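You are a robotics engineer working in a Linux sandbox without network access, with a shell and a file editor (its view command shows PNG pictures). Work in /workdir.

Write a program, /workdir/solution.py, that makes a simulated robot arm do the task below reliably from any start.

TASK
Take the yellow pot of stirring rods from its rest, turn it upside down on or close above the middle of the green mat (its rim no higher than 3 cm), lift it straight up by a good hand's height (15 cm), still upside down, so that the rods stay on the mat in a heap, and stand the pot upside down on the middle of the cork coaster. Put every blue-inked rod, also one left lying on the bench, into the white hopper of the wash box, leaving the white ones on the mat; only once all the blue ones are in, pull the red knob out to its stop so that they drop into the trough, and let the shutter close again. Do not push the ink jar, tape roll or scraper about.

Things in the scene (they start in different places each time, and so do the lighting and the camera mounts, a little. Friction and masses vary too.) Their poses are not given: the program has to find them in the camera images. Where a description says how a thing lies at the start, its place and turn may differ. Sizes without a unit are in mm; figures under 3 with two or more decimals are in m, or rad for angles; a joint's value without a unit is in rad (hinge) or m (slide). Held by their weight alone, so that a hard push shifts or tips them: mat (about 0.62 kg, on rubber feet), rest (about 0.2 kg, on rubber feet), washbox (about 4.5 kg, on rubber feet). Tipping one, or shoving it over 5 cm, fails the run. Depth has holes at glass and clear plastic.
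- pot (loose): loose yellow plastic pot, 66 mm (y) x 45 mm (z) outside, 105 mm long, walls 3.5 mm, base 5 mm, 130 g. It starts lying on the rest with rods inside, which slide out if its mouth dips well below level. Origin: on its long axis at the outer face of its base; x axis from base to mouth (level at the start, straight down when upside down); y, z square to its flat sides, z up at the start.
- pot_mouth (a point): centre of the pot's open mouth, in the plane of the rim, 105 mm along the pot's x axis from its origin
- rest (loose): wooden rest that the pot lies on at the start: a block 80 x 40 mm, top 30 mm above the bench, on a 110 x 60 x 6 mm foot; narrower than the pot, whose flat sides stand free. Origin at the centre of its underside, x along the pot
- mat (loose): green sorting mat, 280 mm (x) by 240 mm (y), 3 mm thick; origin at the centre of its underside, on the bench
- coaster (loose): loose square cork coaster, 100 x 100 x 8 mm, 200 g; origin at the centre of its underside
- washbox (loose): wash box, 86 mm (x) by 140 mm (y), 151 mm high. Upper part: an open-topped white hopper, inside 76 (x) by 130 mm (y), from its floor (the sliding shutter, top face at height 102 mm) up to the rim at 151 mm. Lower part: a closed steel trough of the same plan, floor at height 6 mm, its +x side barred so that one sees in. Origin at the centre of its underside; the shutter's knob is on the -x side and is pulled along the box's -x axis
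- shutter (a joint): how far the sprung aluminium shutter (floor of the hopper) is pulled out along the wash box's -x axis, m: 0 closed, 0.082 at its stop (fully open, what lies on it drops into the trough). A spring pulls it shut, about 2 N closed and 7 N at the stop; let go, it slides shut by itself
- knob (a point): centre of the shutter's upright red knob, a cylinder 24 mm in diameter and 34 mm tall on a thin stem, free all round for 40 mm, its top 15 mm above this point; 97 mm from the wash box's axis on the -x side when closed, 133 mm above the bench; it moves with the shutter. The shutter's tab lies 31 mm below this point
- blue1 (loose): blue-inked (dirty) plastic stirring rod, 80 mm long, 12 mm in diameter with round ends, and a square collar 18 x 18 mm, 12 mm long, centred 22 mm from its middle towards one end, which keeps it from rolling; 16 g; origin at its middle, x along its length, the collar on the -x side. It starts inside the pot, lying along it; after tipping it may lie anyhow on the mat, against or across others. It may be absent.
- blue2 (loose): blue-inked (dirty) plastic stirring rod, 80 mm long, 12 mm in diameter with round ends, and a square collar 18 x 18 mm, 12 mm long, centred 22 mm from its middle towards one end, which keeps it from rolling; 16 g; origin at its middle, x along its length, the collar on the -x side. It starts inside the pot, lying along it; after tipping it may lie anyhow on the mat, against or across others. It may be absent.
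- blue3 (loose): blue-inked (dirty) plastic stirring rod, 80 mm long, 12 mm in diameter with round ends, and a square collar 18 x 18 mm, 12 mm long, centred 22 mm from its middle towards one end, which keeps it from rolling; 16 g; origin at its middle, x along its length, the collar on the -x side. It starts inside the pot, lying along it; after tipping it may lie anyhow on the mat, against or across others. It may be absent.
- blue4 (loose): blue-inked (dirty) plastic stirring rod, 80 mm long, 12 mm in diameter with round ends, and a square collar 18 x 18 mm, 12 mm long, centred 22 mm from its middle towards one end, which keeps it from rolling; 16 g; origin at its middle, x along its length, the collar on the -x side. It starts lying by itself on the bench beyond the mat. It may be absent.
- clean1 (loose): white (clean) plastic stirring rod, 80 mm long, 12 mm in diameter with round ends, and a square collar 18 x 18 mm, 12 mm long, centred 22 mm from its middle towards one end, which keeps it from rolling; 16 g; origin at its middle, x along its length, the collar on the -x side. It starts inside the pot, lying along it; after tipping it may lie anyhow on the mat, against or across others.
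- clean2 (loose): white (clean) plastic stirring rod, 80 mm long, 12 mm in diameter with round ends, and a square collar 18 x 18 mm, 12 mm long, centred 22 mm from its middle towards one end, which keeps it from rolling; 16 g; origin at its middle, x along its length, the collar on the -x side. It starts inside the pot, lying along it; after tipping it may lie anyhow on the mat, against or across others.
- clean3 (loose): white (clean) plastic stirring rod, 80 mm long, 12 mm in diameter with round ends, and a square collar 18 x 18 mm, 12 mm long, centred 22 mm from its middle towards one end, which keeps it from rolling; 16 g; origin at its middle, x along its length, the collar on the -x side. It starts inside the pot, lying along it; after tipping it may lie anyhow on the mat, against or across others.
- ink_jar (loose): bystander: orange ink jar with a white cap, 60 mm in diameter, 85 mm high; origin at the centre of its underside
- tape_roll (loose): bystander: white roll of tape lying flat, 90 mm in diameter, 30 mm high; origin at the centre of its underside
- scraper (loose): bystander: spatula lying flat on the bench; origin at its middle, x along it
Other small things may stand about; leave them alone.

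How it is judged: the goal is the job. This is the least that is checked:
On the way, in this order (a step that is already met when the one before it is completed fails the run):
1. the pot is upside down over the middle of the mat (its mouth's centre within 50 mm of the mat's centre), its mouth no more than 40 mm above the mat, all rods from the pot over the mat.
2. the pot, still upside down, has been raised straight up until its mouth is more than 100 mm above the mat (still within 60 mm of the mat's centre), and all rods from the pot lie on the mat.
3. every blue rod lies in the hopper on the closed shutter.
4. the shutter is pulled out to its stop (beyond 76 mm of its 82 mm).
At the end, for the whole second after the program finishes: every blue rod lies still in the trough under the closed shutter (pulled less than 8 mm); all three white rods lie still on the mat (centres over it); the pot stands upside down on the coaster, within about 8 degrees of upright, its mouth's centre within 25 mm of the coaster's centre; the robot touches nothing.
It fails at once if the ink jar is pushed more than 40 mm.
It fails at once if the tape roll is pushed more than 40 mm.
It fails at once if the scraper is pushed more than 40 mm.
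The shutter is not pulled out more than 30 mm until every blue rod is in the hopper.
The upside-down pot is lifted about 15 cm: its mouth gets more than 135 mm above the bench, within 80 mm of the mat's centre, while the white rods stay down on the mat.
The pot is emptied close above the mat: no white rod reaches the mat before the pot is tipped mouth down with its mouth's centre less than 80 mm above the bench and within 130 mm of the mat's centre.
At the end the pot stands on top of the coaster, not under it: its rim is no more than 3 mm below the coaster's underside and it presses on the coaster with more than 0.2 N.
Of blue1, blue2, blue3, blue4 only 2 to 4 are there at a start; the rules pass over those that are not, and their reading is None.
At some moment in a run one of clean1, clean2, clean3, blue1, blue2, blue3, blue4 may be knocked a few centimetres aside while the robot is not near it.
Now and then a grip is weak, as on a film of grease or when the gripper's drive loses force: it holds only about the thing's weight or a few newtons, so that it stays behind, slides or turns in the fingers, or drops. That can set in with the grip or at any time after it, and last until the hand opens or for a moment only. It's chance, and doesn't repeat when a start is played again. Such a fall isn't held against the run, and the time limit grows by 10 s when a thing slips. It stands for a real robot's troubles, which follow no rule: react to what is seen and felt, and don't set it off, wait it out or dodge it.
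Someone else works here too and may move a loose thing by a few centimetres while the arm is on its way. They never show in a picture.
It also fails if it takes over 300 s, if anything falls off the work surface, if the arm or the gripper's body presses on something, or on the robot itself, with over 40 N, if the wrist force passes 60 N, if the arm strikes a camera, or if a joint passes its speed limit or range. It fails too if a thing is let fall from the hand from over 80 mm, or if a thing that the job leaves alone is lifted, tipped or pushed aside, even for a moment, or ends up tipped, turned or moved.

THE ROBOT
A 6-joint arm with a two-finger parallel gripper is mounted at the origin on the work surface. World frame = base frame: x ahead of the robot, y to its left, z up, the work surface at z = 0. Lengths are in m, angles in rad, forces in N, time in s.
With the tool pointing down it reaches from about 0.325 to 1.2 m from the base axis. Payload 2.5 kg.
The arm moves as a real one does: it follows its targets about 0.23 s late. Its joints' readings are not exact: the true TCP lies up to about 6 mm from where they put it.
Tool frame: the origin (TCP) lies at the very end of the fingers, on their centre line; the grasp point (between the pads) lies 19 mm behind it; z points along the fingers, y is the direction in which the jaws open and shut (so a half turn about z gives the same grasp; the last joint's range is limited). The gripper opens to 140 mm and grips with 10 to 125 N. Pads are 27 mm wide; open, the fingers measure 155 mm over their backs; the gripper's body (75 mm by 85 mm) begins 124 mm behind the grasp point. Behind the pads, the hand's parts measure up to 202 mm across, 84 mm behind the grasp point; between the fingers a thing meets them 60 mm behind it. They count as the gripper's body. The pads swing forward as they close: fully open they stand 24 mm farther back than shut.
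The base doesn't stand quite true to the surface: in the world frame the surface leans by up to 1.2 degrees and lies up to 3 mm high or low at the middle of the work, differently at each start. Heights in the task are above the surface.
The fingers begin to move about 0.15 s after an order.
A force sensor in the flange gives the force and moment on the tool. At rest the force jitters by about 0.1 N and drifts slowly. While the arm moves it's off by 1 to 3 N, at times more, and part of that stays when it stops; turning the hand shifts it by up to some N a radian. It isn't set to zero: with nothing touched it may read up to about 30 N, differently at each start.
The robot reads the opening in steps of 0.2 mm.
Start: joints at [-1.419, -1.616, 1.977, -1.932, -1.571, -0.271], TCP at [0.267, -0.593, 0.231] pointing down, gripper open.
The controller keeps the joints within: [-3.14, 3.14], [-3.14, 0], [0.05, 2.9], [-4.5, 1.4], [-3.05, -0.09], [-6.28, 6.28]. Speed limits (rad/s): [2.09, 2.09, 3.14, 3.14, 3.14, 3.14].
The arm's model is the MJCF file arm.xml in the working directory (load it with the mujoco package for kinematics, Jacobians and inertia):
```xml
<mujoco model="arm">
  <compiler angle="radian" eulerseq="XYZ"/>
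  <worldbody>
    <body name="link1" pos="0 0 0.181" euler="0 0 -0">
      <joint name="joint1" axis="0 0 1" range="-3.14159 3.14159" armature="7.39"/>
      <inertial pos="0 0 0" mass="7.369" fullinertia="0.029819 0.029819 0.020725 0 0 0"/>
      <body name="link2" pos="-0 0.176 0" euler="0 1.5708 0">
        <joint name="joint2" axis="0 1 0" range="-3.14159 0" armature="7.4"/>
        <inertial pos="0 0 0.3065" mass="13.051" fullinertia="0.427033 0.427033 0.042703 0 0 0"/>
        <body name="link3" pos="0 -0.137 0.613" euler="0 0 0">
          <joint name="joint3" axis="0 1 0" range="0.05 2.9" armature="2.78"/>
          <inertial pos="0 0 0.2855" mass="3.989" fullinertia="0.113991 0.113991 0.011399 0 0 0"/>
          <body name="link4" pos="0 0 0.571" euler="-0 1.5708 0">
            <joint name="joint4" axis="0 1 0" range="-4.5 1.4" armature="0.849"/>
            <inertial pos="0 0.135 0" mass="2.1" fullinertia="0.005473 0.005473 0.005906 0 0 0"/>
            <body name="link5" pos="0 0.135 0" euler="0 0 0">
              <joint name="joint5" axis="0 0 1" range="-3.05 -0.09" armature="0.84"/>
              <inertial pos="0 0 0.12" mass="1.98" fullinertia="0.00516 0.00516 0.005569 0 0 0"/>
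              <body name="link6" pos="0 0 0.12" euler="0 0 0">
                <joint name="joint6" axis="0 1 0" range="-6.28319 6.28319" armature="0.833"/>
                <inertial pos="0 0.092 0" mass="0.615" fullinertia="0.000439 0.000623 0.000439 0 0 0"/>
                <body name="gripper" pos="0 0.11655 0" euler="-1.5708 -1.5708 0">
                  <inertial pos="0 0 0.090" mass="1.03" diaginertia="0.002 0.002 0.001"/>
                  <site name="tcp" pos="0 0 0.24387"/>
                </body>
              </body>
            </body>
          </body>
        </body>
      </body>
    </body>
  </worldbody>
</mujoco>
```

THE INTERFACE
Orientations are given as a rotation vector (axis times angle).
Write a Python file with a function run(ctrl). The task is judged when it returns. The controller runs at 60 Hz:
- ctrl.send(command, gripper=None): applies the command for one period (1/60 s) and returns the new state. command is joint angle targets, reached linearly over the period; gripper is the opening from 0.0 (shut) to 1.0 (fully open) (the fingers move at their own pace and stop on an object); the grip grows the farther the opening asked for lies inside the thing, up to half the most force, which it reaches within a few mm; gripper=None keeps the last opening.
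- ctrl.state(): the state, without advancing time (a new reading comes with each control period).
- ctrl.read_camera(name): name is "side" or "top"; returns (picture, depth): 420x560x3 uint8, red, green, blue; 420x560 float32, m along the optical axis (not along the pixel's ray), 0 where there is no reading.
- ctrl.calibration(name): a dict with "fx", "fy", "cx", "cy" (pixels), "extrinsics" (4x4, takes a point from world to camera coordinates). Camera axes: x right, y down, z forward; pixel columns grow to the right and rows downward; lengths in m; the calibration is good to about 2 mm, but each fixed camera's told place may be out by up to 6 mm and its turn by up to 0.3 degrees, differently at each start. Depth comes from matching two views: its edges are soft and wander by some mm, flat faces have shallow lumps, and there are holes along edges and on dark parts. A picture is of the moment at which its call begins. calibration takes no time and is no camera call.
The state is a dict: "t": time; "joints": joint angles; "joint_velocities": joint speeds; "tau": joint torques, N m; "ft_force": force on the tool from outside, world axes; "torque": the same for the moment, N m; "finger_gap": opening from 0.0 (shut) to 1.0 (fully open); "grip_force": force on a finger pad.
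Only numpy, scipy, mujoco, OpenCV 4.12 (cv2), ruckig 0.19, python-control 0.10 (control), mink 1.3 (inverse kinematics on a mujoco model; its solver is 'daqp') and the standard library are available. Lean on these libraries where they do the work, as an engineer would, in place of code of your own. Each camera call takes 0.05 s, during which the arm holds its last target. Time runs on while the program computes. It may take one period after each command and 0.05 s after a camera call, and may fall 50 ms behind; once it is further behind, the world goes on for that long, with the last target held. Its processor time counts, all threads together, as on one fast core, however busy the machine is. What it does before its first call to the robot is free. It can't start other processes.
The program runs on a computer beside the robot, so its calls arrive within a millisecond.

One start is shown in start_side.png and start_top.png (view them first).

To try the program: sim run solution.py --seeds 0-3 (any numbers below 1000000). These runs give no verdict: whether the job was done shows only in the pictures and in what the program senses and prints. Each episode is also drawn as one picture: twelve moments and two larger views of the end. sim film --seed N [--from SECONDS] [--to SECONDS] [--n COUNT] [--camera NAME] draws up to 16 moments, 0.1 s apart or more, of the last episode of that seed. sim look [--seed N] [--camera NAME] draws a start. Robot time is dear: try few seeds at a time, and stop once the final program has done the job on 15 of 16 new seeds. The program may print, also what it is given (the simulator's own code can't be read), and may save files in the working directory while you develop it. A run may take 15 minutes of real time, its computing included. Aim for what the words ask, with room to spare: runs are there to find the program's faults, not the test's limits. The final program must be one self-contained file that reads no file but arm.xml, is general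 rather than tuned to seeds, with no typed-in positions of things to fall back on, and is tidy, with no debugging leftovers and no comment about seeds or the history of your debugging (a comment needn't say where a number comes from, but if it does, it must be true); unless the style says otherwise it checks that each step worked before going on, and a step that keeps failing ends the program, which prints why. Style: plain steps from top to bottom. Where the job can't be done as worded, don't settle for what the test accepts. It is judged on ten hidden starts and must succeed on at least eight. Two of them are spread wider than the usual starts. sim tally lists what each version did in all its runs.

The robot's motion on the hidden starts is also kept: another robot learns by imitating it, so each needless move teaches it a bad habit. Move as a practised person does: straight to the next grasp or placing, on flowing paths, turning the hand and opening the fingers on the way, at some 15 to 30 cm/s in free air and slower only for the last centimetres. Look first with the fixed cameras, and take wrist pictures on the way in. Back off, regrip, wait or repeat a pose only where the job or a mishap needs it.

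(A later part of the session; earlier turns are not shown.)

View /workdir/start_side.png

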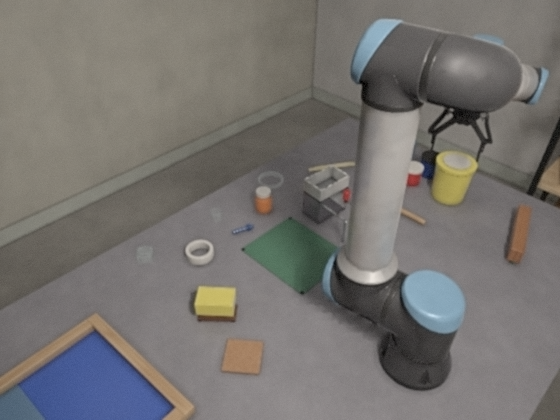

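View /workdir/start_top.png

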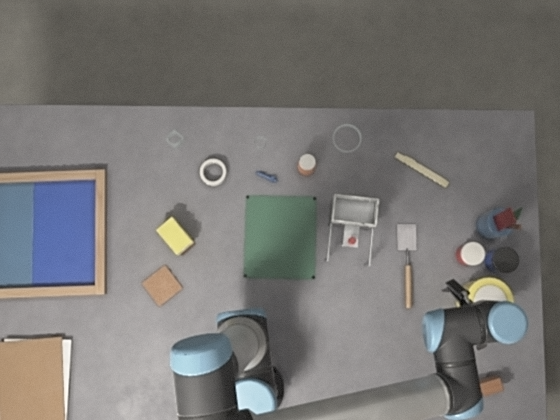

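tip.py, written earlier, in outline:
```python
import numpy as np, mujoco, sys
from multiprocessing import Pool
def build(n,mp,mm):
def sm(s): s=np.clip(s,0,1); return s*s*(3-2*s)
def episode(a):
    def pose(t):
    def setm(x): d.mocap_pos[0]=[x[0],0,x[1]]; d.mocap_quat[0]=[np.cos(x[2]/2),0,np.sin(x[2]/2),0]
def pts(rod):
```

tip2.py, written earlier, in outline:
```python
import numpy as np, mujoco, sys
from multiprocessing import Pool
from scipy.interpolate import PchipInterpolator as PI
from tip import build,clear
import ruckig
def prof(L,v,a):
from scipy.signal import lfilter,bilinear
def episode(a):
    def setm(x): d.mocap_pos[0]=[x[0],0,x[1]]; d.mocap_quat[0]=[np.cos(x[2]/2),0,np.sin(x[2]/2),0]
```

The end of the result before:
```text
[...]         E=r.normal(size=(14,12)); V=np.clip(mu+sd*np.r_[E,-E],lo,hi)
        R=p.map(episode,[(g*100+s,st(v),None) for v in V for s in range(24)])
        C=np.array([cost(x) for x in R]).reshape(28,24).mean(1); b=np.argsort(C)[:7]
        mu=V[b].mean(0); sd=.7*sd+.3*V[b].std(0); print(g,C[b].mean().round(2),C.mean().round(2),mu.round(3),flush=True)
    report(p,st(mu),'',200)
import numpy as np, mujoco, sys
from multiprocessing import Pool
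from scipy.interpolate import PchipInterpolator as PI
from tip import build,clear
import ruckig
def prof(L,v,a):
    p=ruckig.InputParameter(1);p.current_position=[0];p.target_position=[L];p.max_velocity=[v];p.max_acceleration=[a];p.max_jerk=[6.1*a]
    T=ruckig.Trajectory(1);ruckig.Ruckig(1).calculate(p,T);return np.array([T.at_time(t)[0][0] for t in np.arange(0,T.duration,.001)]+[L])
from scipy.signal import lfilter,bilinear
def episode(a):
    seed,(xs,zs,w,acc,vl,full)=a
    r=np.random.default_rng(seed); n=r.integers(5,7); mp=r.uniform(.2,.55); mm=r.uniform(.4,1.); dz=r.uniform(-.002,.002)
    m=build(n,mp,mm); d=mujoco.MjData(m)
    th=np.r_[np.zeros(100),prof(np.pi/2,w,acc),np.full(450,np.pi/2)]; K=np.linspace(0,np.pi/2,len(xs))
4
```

```bash
cd /workdir; a=$(sim film --seed 7 --from 9.1 --to 9.4 --n 4 --camera top | cut -d' ' -f2); b=$(sim film --seed 7 --from 9.5 --to 11.3 --n 4 --camera top| cut -d' ' -f2); c=$(sim film --seed 7 --from 11.6 --to 12.5 --n 4 --camera side| cut -d' ' -f2); d=$(sim film --seed 7 --from 9.0 --to 9.3 --n 4 --camera side| cut -d' ' -f2); cat > fc.py <<'E'
import cv2,sys,numpy as np
x0,y0,x1,y1=map(int,sys.argv[1].split(',')); z=float(sys.argv[2]); rows=[]
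for f in sys.argv[3:]:
    im=cv2.imread(f); h,w=im.shape[:2]; th,tw=h//2,w//2; k=tw/560; T=[]
    for r in (0,1):
        for c in (0,1):
            t=im[r*th:(r+1)*th,c*tw:(c+1)*tw]; u=cv2.resize(t[int(y0*k):int(y1*k),int(x0*k):int(x1*k)],(int((x1-x0)*z),int((y1-y0)*z)),interpolation=cv2.INTER_CUBIC); u[:18,:90]=t[:18,:90]; T.append(u)
    rows.append(np.hstack(T))
cv2.imwrite('pics/a.png',np.vstack(rows))
E
python fc.py 180,190,380,370 2.2 $a $b $d $c
```

View /workdir/pics/a.png

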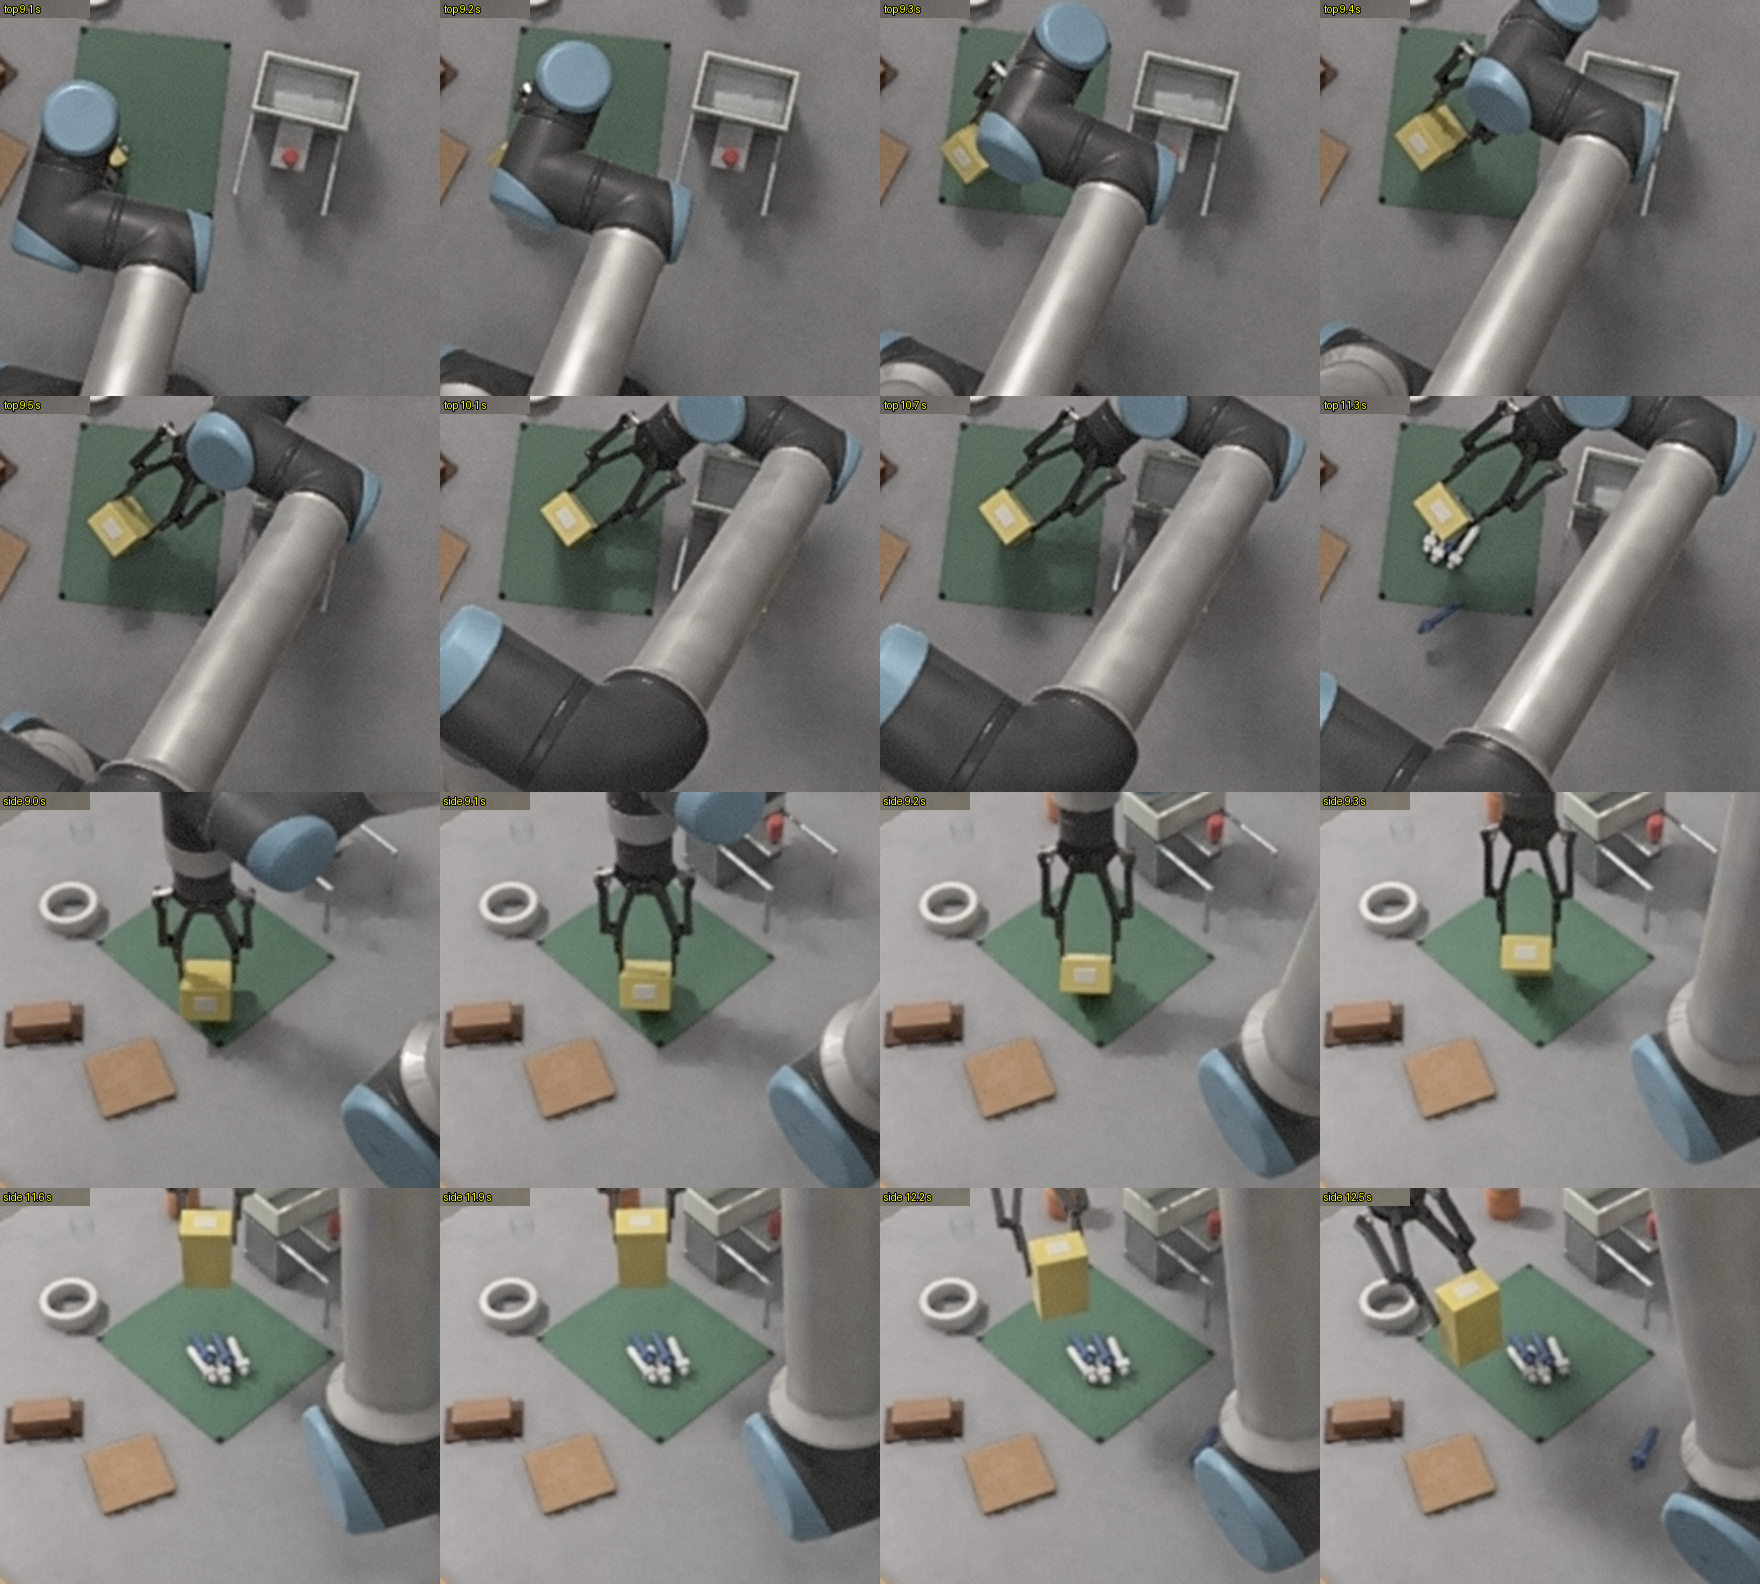

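```bash
cd /workdir; a=$(sim film --seed 7 --from 10.7 --to 11.0 --n 4 --camera side | cut -d' ' -f2); b=$(sim film --seed 7 --from 11.1 --to 11.4 --n 4 --camera side| cut -d' ' -f2); c=$(sim film --seed 7 --from 10.3 --to 10.6 --n 4 --camera side| cut -d' ' -f2); d=$(sim film --seed 7 --from 11.0 --to 11.3 --n 4 --camera top| cut -d' ' -f2); python fc.py 230,215,340,325 4 $c $a $b $d; cp pics/a.png pics/b.png
R=""; for s in 0 2 4 5 6; do R="$R $(sim film --seed $s --from 9.5 --to 11.9 --n 4 --camera side | cut -d' ' -f2)"; done; python fc.py 220,180,360,310 3 $R
```

View /workdir/pics/b.png

View /workdir/pics/a.png

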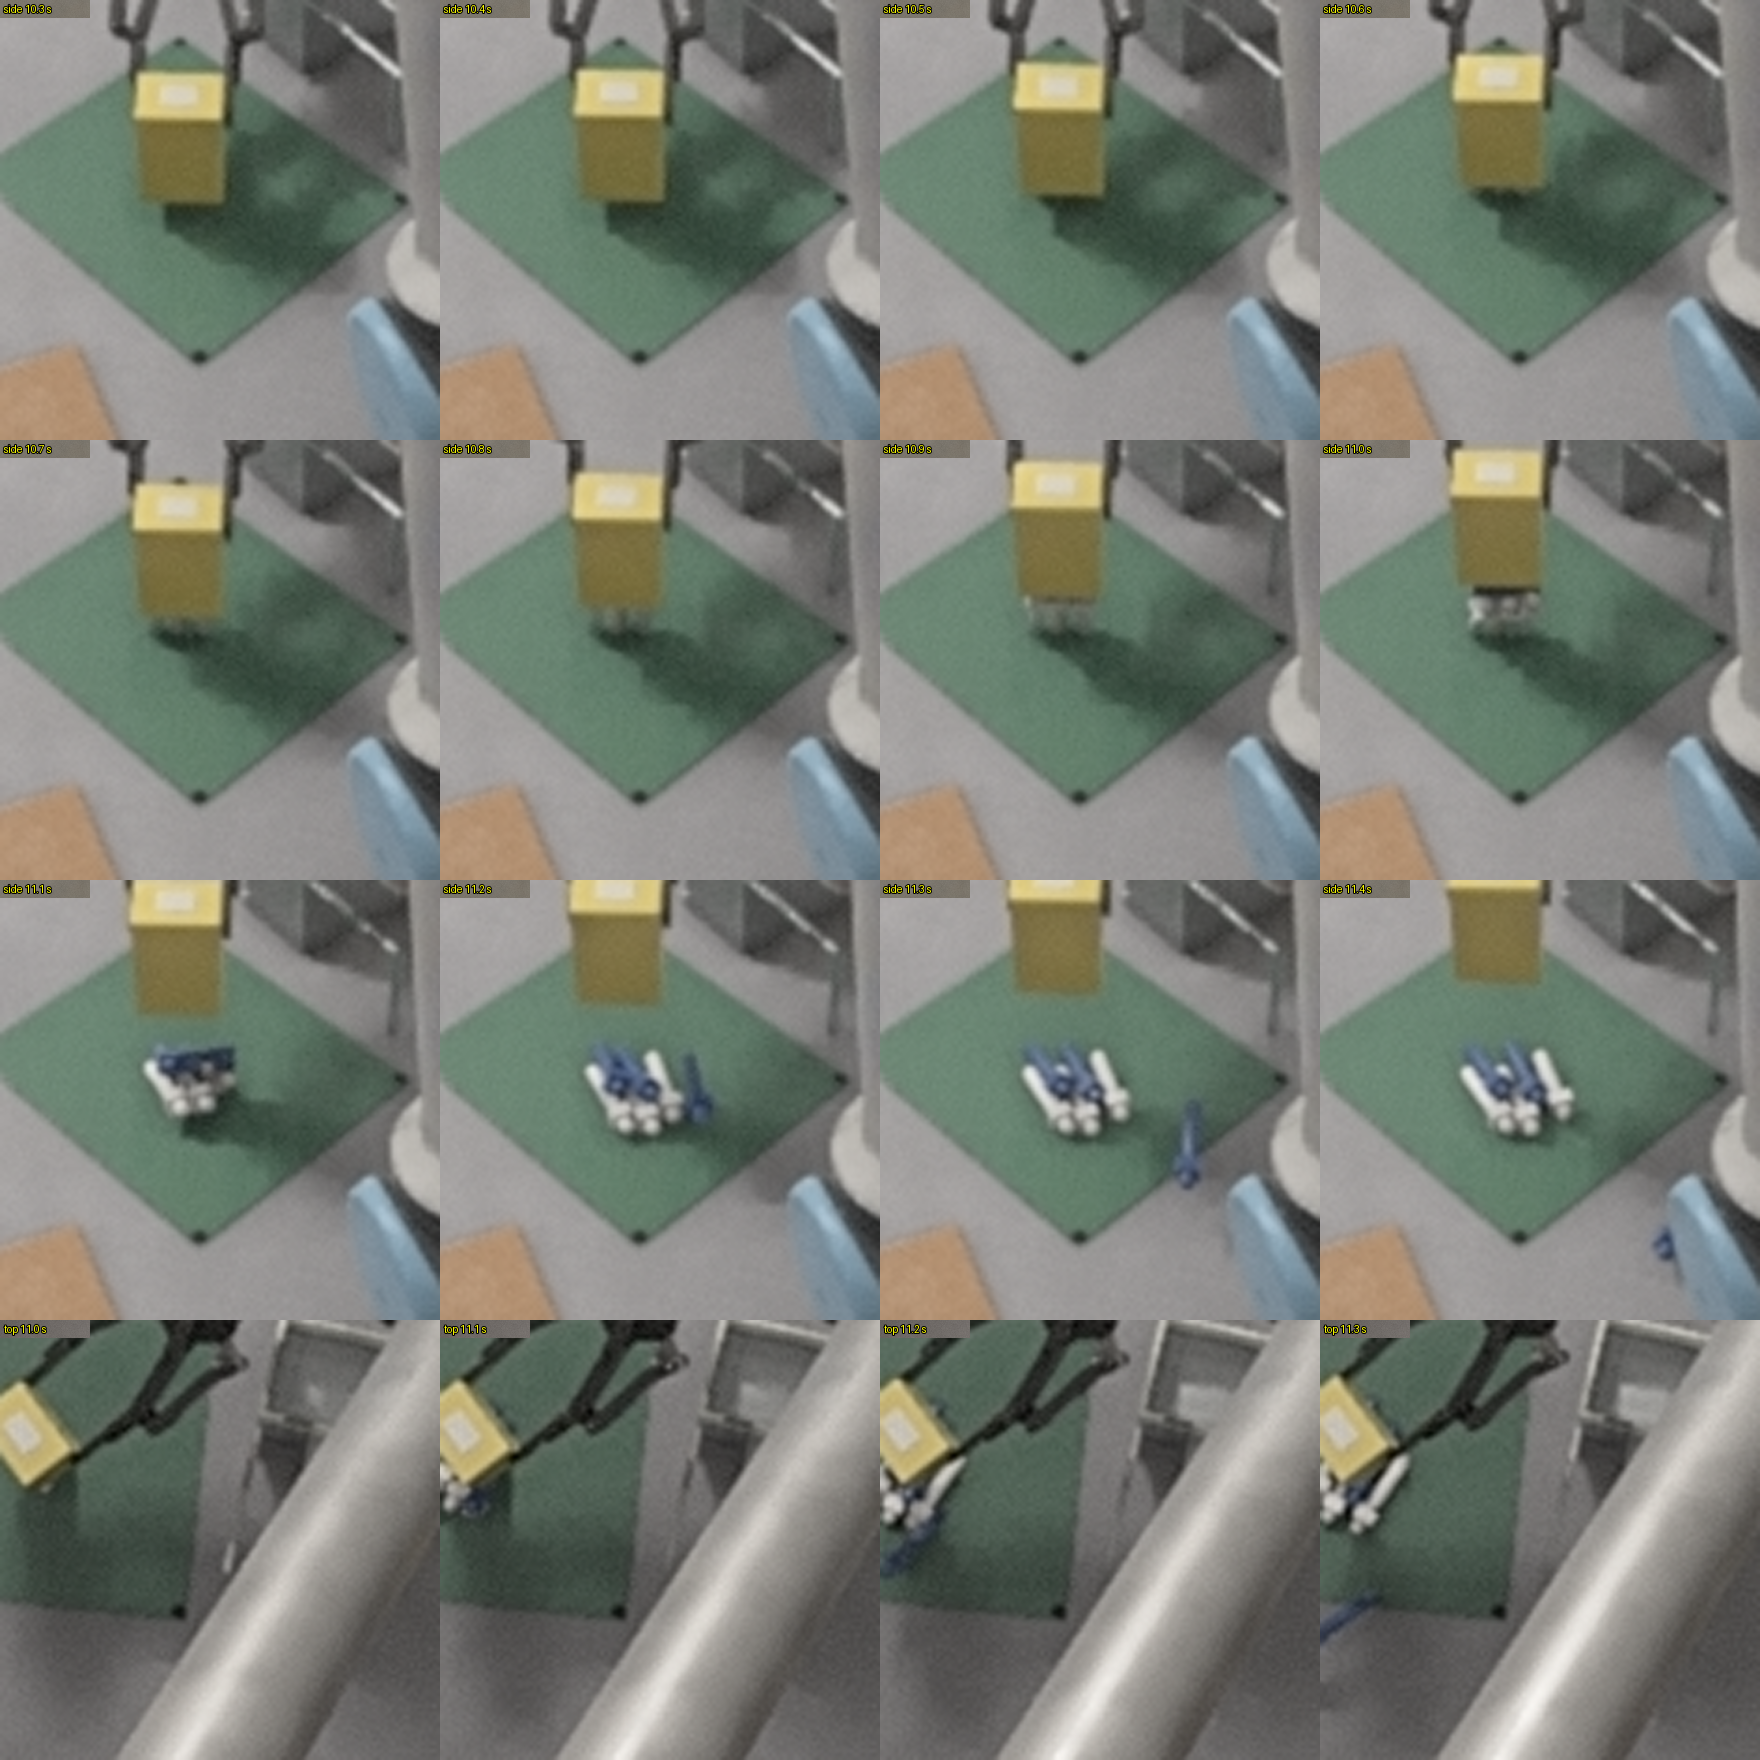

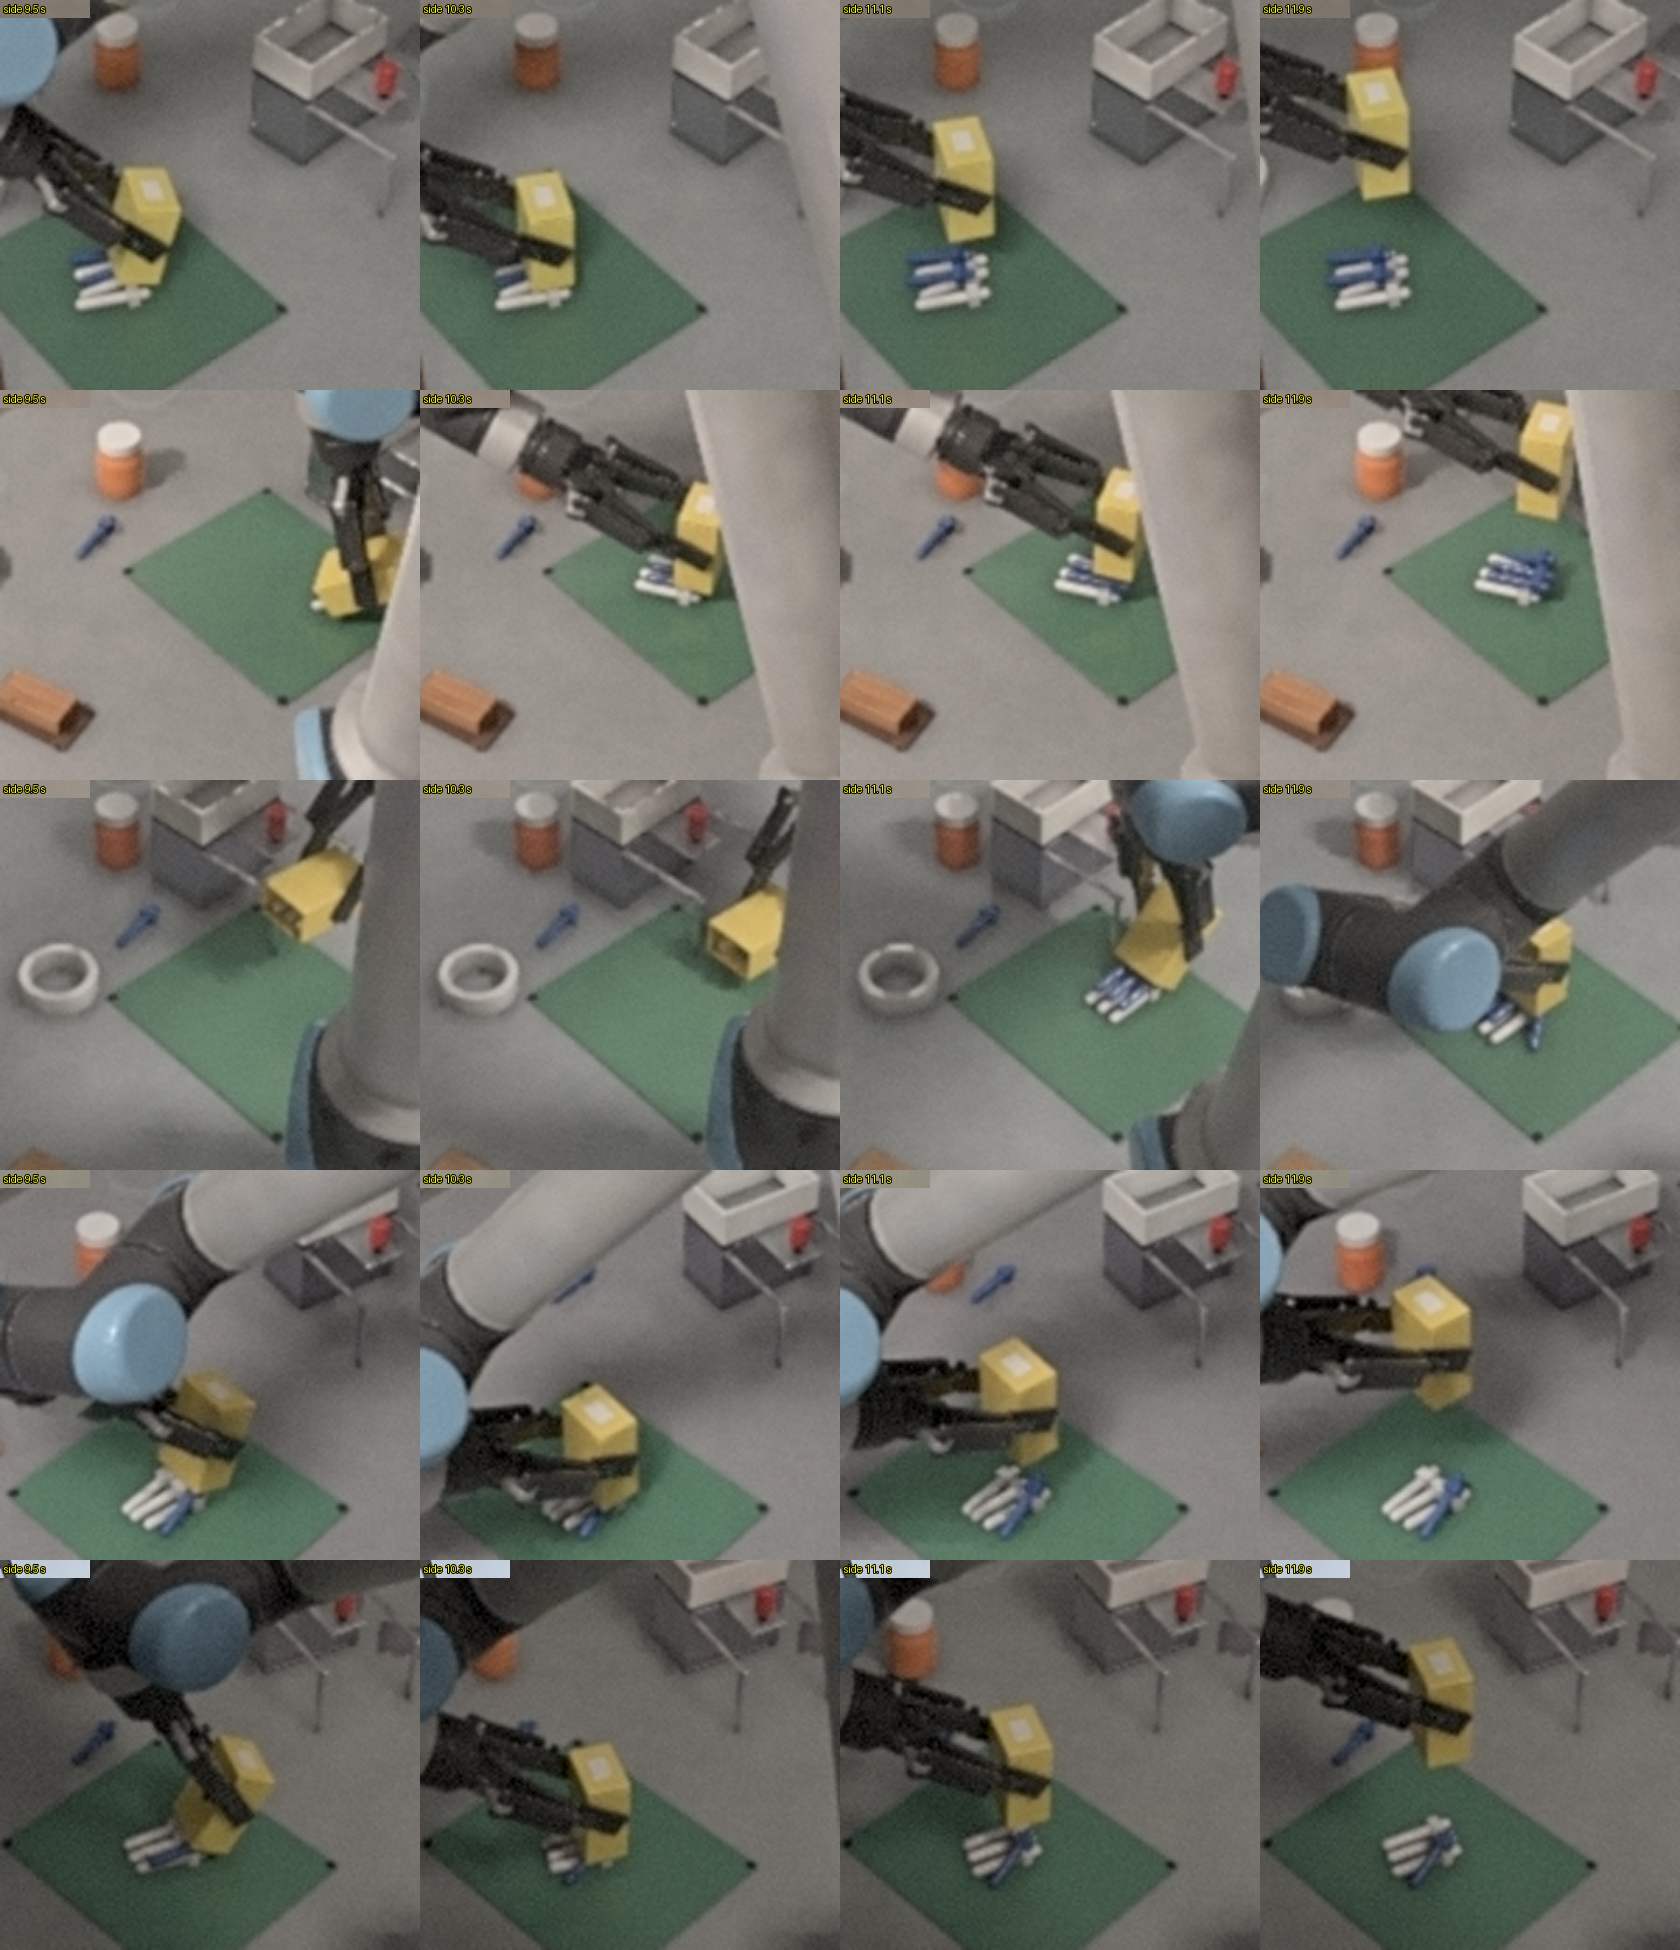

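```bash
cd /workdir; cat > tip8.py <<'E'
import numpy as np, mujoco, sys
from multiprocessing import Pool
from tip import build,clear,sm
from tip2 import prof
from scipy.signal import lfilter,bilinear
from scipy.interpolate import PchipInterpolator as PI
lag=lambda x:x[0]+lfilter(*bilinear([1],[.0855**2,2*1.04*.0855,1],1000),x-x[0],axis=0)
def episode(a):
    seed,(xs,zs,ds,L,w),fix=a
    r=np.random.default_rng(seed); n=r.choice([4,5,6],p=[.2,.4,.4]); mp=r.uniform(*MP); mm=max(mp,r.uniform(*MM)); dz=r.uniform(-.003,.003); x0=r.uniform(-.054,-.046)
    if fix: mp,mm=fix
    m=build(n,mp,mm); m.dof_frictionloss[6]=.4; d=mujoco.MjData(m)
    s=lag(np.r_[np.zeros(100),prof(L,w,7.),np.full(500,L)])/L; K=np.linspace(0,1,len(xs)); th=np.radians(PI(K,ds)(s))
    X=np.c_[PI(K,xs)(s),PI(K,zs)(s)+.0225*np.cos(th)+dz,th]; n1=len(X)
    X=np.r_[X,X[-1]+lag(np.r_[prof(.13,.12,.9),np.full(400,.13)])[:,None]*[0,1,0]]
    Q=np.c_[np.cos(X[:,2]/2),0*X[:,0],np.sin(X[:,2]/2),0*X[:,0]]; Pp=np.c_[X[:,0],0*X[:,0],X[:,1]]
    d.qpos[:3]=Pp[0]; sl=[0,1,2]+list(3+r.permutation(3))
    for i in range(n):
        j=sl[i]; d.qpos[8+7*i:11+7*i]=d.qpos[:3]+[x0+r.uniform(-.002,.002),(j%3-1)*.0195,-.0098+.0187*(j//3)]
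    hist=[];c=np.zeros(6)
    for k in range(len(X)):
        d.mocap_pos[0]=Pp[k]; d.mocap_quat[0]=Q[k]; mujoco.mj_step(m,d)
        if k%10==0 and k<n1+300:
            f=0
            for i in np.nonzero(d.contact.geom1==0)[0]: mujoco.mj_contactForce(m,d,i,c); f+=c[0]
            hist.append(f)
        if k==n1:
            up=(abs(d.xmat[4:,6])>.6).sum()
            if up==0 and abs(d.qvel[7:].reshape(-1,6)[:,:3]).max()<.01: break
    H=np.convolve(hist,np.ones(6)/6,'same')
    P=d.qpos[8:].reshape(-1,7); rods=[(p[:3].copy(),d.xmat[4+i].reshape(3,3)[:,0].copy()) for i,p in enumerate(P)]
    left=list(rods); hard=0
    while len(left)>3:
        cl=[clear(i,left) for i in range(3,len(left))]; hard+=max(cl)<.002; left.pop(3+int(np.argmax(cl)))
    return dict(F=H.max(),up=up,tw=np.degrees(abs(d.qpos[7])),rods=rods,far=max(np.linalg.norm(x[0][:2]) for x in rods),hard=hard,x=np.mean([x[0][0] for x in rods]),Q=P.copy(),mp=mp,touch=np.degrees(X[10*np.argmax(np.array(hist)>0),2]),high=max(x[0][2] for x in rods))
MP=(.15,.5); MM=(.2,.7)
def now():
    K=np.linspace(0,90,19)
    return (-.068+.058*sm((K-36)/50), .008+.02*(1-sm(K/33))+.026*sm((K-40)/42),K,np.pi/2,1.7)
def report(p,st,name,N=120):
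    R=p.map(episode,[(s+5000,st,None) for s in range(N)]); g=lambda k:np.array([r[k] for r in R])
    print(name,'up %.2f F>8 %.2f F>35 %.2f tw>7 %.2f tw>18 %.2f far>.09 %.2f >.12 %.3f hard %.2f x %.3f+-%.3f stuck %d touch %.0f/%.0f'%((g('up')>0).mean(),(g('F')>8).mean(),(g('F')>35).mean(),(g('tw')>7).mean(),(g('tw')>18).mean(),(g('far')>.09).mean(),(g('far')>.12).mean(),(g('hard')>0).mean(),g('x').mean(),g('x').std(),(g('high')>.06).sum(),g('touch').min(),np.median(g('touch'))),flush=True)
if __name__=='__main__':
  with Pool(4) as p:
    for mp in (.1,.15,.2,.25,.3,.4,.5):
      for mm in (mp,.5,.9):
        R=p.map(episode,[(s,now(),(mp,mm)) for s in range(8)])
        print(mp,mm,*[(k,[round(r[k]*f) for r in R]) for k,f in (('up',1),('F',1),('touch',1),('x',1000),('far',1000))])
    report(p,now(),'now',200)
E
time python tip8.py
```

```text
0.1 0.1 ('up', [0, 0, 0, 0, 0, 0, 0, 0]) ('F', [2, 4, 1, 1, 1, 1, 1, 1]) ('touch', [3, 4, 3, 27, 3, 5, 3, 4]) ('x', [28, 81, 61, 127, 101, 57, 50, 95]) ('far', [105, 131, 111, 152, 140, 93, 70, 227])
0.1 0.5 ('up', [1, 0, 1, 0, 3, 3, 3, 3]) ('F', [1, 1, 1, 1, 5, 1, 1, 1]) ('touch', [3, 4, 3, 28, 3, 5, 3, 4]) ('x', [-6, 1, -10, -26, -1, -20, 7, -5]) ('far', [61, 47, 47, 58, 90, 80, 80, 61])
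0.1 0.9 ('up', [6, 5, 5, 4, 6, 6, 5, 6]) ('F', [2, 2, 1, 1, 1, 1, 1, 1]) ('touch', [3, 4, 3, 24, 3, 4, 3, 4]) ('x', [10, -16, -17, 5, -1, 11, 5, -7]) ('far', [56, 66, 57, 43, 64, 56, 57, 56])
0.15 0.15 ('up', [0, 0, 0, 0, 0, 0, 0, 0]) ('F', [1, 3, 1, 1, 1, 1, 1, 1]) ('touch', [18, 12, 19, 28, 21, 20, 20, 20]) ('x', [44, 4, 35, 67, 57, 49, 33, 59]) ('far', [96, 57, 61, 115, 122, 91, 98, 126])
0.15 0.5 ('up', [1, 0, 3, 0, 3, 3, 3, 0]) ('F', [2, 1, 1, 1, 1, 1, 1, 1]) ('touch', [18, 12, 19, 28, 21, 20, 20, 20]) ('x', [-4, -14, -4, -23, -6, -5, -21, -15]) ('far', [49, 58, 57, 38, 43, 46, 73, 43])
0.15 0.9 ('up', [6, 5, 5, 4, 6, 6, 5, 6]) ('F', [2, 2, 1, 1, 2, 1, 2, 2]) ('touch', [18, 12, 19, 28, 21, 20, 20, 20]) ('x', [8, -2, 3, 6, 22, 5, 9, 16]) ('far', [54, 52, 55, 42, 63, 57, 51, 62])
0.2 0.2 ('up', [0, 0, 0, 0, 0, 0, 0, 0]) ('F', [1, 1, 1, 1, 1, 1, 1, 1]) ('touch', [23, 25, 22, 31, 27, 25, 27, 27]) ('x', [33, 42, 13, 34, 46, 22, 28, 42]) ('far', [85, 94, 73, 64, 98, 69, 69, 93])
0.2 0.5 ('up', [1, 0, 3, 0, 1, 3, 0, 0]) ('F', [1, 1, 1, 1, 1, 1, 1, 1]) ('touch', [23, 25, 22, 31, 27, 24, 27, 27]) ('x', [-15, -17, -3, -20, -11, -9, -3, -20]) ('far', [46, 39, 43, 43, 53, 53, 56, 41])
0.2 0.9 ('up', [6, 5, 5, 4, 6, 6, 5, 6]) ('F', [2, 2, 1, 1, 3, 2, 1, 2]) ('touch', [23, 25, 22, 31, 27, 24, 27, 27]) ('x', [10, 11, -3, 7, 41, -13, -10, -7]) ('far', [49, 77, 60, 27, 65, 73, 54, 47])
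0.25 0.25 ('up', [0, 0, 1, 0, 0, 0, 0, 0]) ('F', [1, 1, 1, 1, 1, 1, 1, 2]) ('touch', [26, 28, 27, 32, 27, 32, 27, 27]) ('x', [20, 33, 37, 22, 14, 41, 12, 30]) ('far', [74, 79, 94, 52, 83, 81, 53, 92])
0.25 0.5 ('up', [2, 0, 2, 0, 3, 1, 2, 1]) ('F', [1, 1, 1, 1, 1, 1, 1, 1]) ('touch', [26, 28, 27, 32, 31, 28, 34, 27]) ('x', [-9, -10, -3, 0, -8, -10, -11, -10]) ('far', [55, 60, 24, 35, 53, 38, 62, 54])
0.25 0.9 ('up', [6, 5, 5, 4, 6, 6, 5, 6]) ('F', [2, 2, 3, 1, 3, 4, 2, 3]) ('touch', [26, 28, 27, 32, 27, 28, 27, 27]) ('x', [18, 18, 23, 3, 17, 47, -4, 4]) ('far', [44, 36, 55, 46, 53, 75, 66, 65])
0.3 0.3 ('up', [0, 1, 0, 1, 0, 2, 0, 1]) ('F', [1, 1, 1, 1, 1, 1, 1, 1]) ('touch', [29, 31, 34, 40, 29, 30, 30, 30]) ('x', [-10, 8, -6, 4, -11, -3, -3, -8]) ('far', [38, 48, 35, 28, 62, 53, 47, 57])
0.3 0.5 ('up', [3, 3, 3, 3, 3, 2, 1, 1]) ('F', [1, 1, 1, 1, 1, 1, 1, 1]) ('touch', [29, 31, 35, 40, 29, 30, 30, 30]) ('x', [-12, -5, -2, -14, -6, -6, -7, -14]) ('far', [41, 59, 28, 66, 40, 33, 47, 46])
0.3 0.9 ('up', [6, 5, 5, 4, 6, 6, 5, 6]) ('F', [4, 3, 2, 2, 4, 4, 2, 4]) ('touch', [29, 31, 30, 34, 29, 30, 30, 30]) ('x', [43, 16, 11, 9, 22, 23, 14, 28]) ('far', [72, 54, 58, 57, 54, 76, 47, 67])
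0.4 0.4 ('up', [3, 2, 1, 0, 2, 2, 2, 3]) ('F', [1, 1, 1, 1, 1, 1, 1, 1]) ('touch', [33, 35, 34, 46, 37, 35, 34, 34]) ('x', [-6, 3, -2, -2, -3, -1, -3, 0]) ('far', [41, 24, 36, 39, 38, 30, 42, 49])
0.4 0.5 ('up', [4, 5, 3, 4, 3, 3, 3, 4]) ('F', [1, 1, 1, 1, 1, 1, 1, 1]) ('touch', [33, 35, 34, 40, 34, 35, 34, 34]) ('x', [-21, 17, 3, 13, 0, 3, 2, 4]) ('far', [74, 69, 48, 47, 45, 36, 30, 65])
0.4 0.9 ('up', [6, 5, 5, 4, 6, 6, 5, 6]) ('F', [3, 1, 2, 1, 4, 2, 2, 4]) ('touch', [33, 35, 34, 40, 34, 35, 34, 34]) ('x', [38, 13, 13, 3, 24, 11, 15, 13]) ('far', [61, 38, 40, 45, 61, 41, 52, 49])
0.5 0.5 ('up', [6, 5, 5, 4, 6, 6, 5, 6]) ('F', [2, 2, 2, 1, 3, 2, 2, 3]) ('touch', [38, 40, 38, 45, 38, 40, 38, 39]) ('x', [27, 26, 19, 12, 26, -4, 21, -10]) ('far', [48, 62, 44, 75, 56, 87, 46, 78])
0.5 0.5 ('up', [6, 5, 5, 4, 6, 6, 5, 6]) ('F', [2, 2, 2, 1, 3, 2, 2, 3]) ('touch', [38, 40, 38, 45, 38, 40, 38, 39]) ('x', [27, 26, 19, 12, 26, -4, 21, -10]) ('far', [48, 62, 44, 75, 56, 87, 46, 78])
0.5 0.9 ('up', [6, 5, 5, 4, 6, 6, 5, 6]) ('F', [3, 1, 2, 1, 3, 2, 2, 2]) ('touch', [38, 40, 38, 45, 38, 40, 38, 39]) ('x', [20, 9, 13, 7, 23, 11, 17, 9]) ('far', [42, 37, 39, 37, 63, 34, 37, 43])
now up 0.69 F>8 0.01 F>35 0.00 tw>7 0.00 tw>18 0.00 far>.09 0.00 >.12 0.000 hard 0.74 x 0.002+-0.015 stuck 1 touch 14/32

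real	0m27.940s
user	1m34.452s
sys	0m0.179s
```

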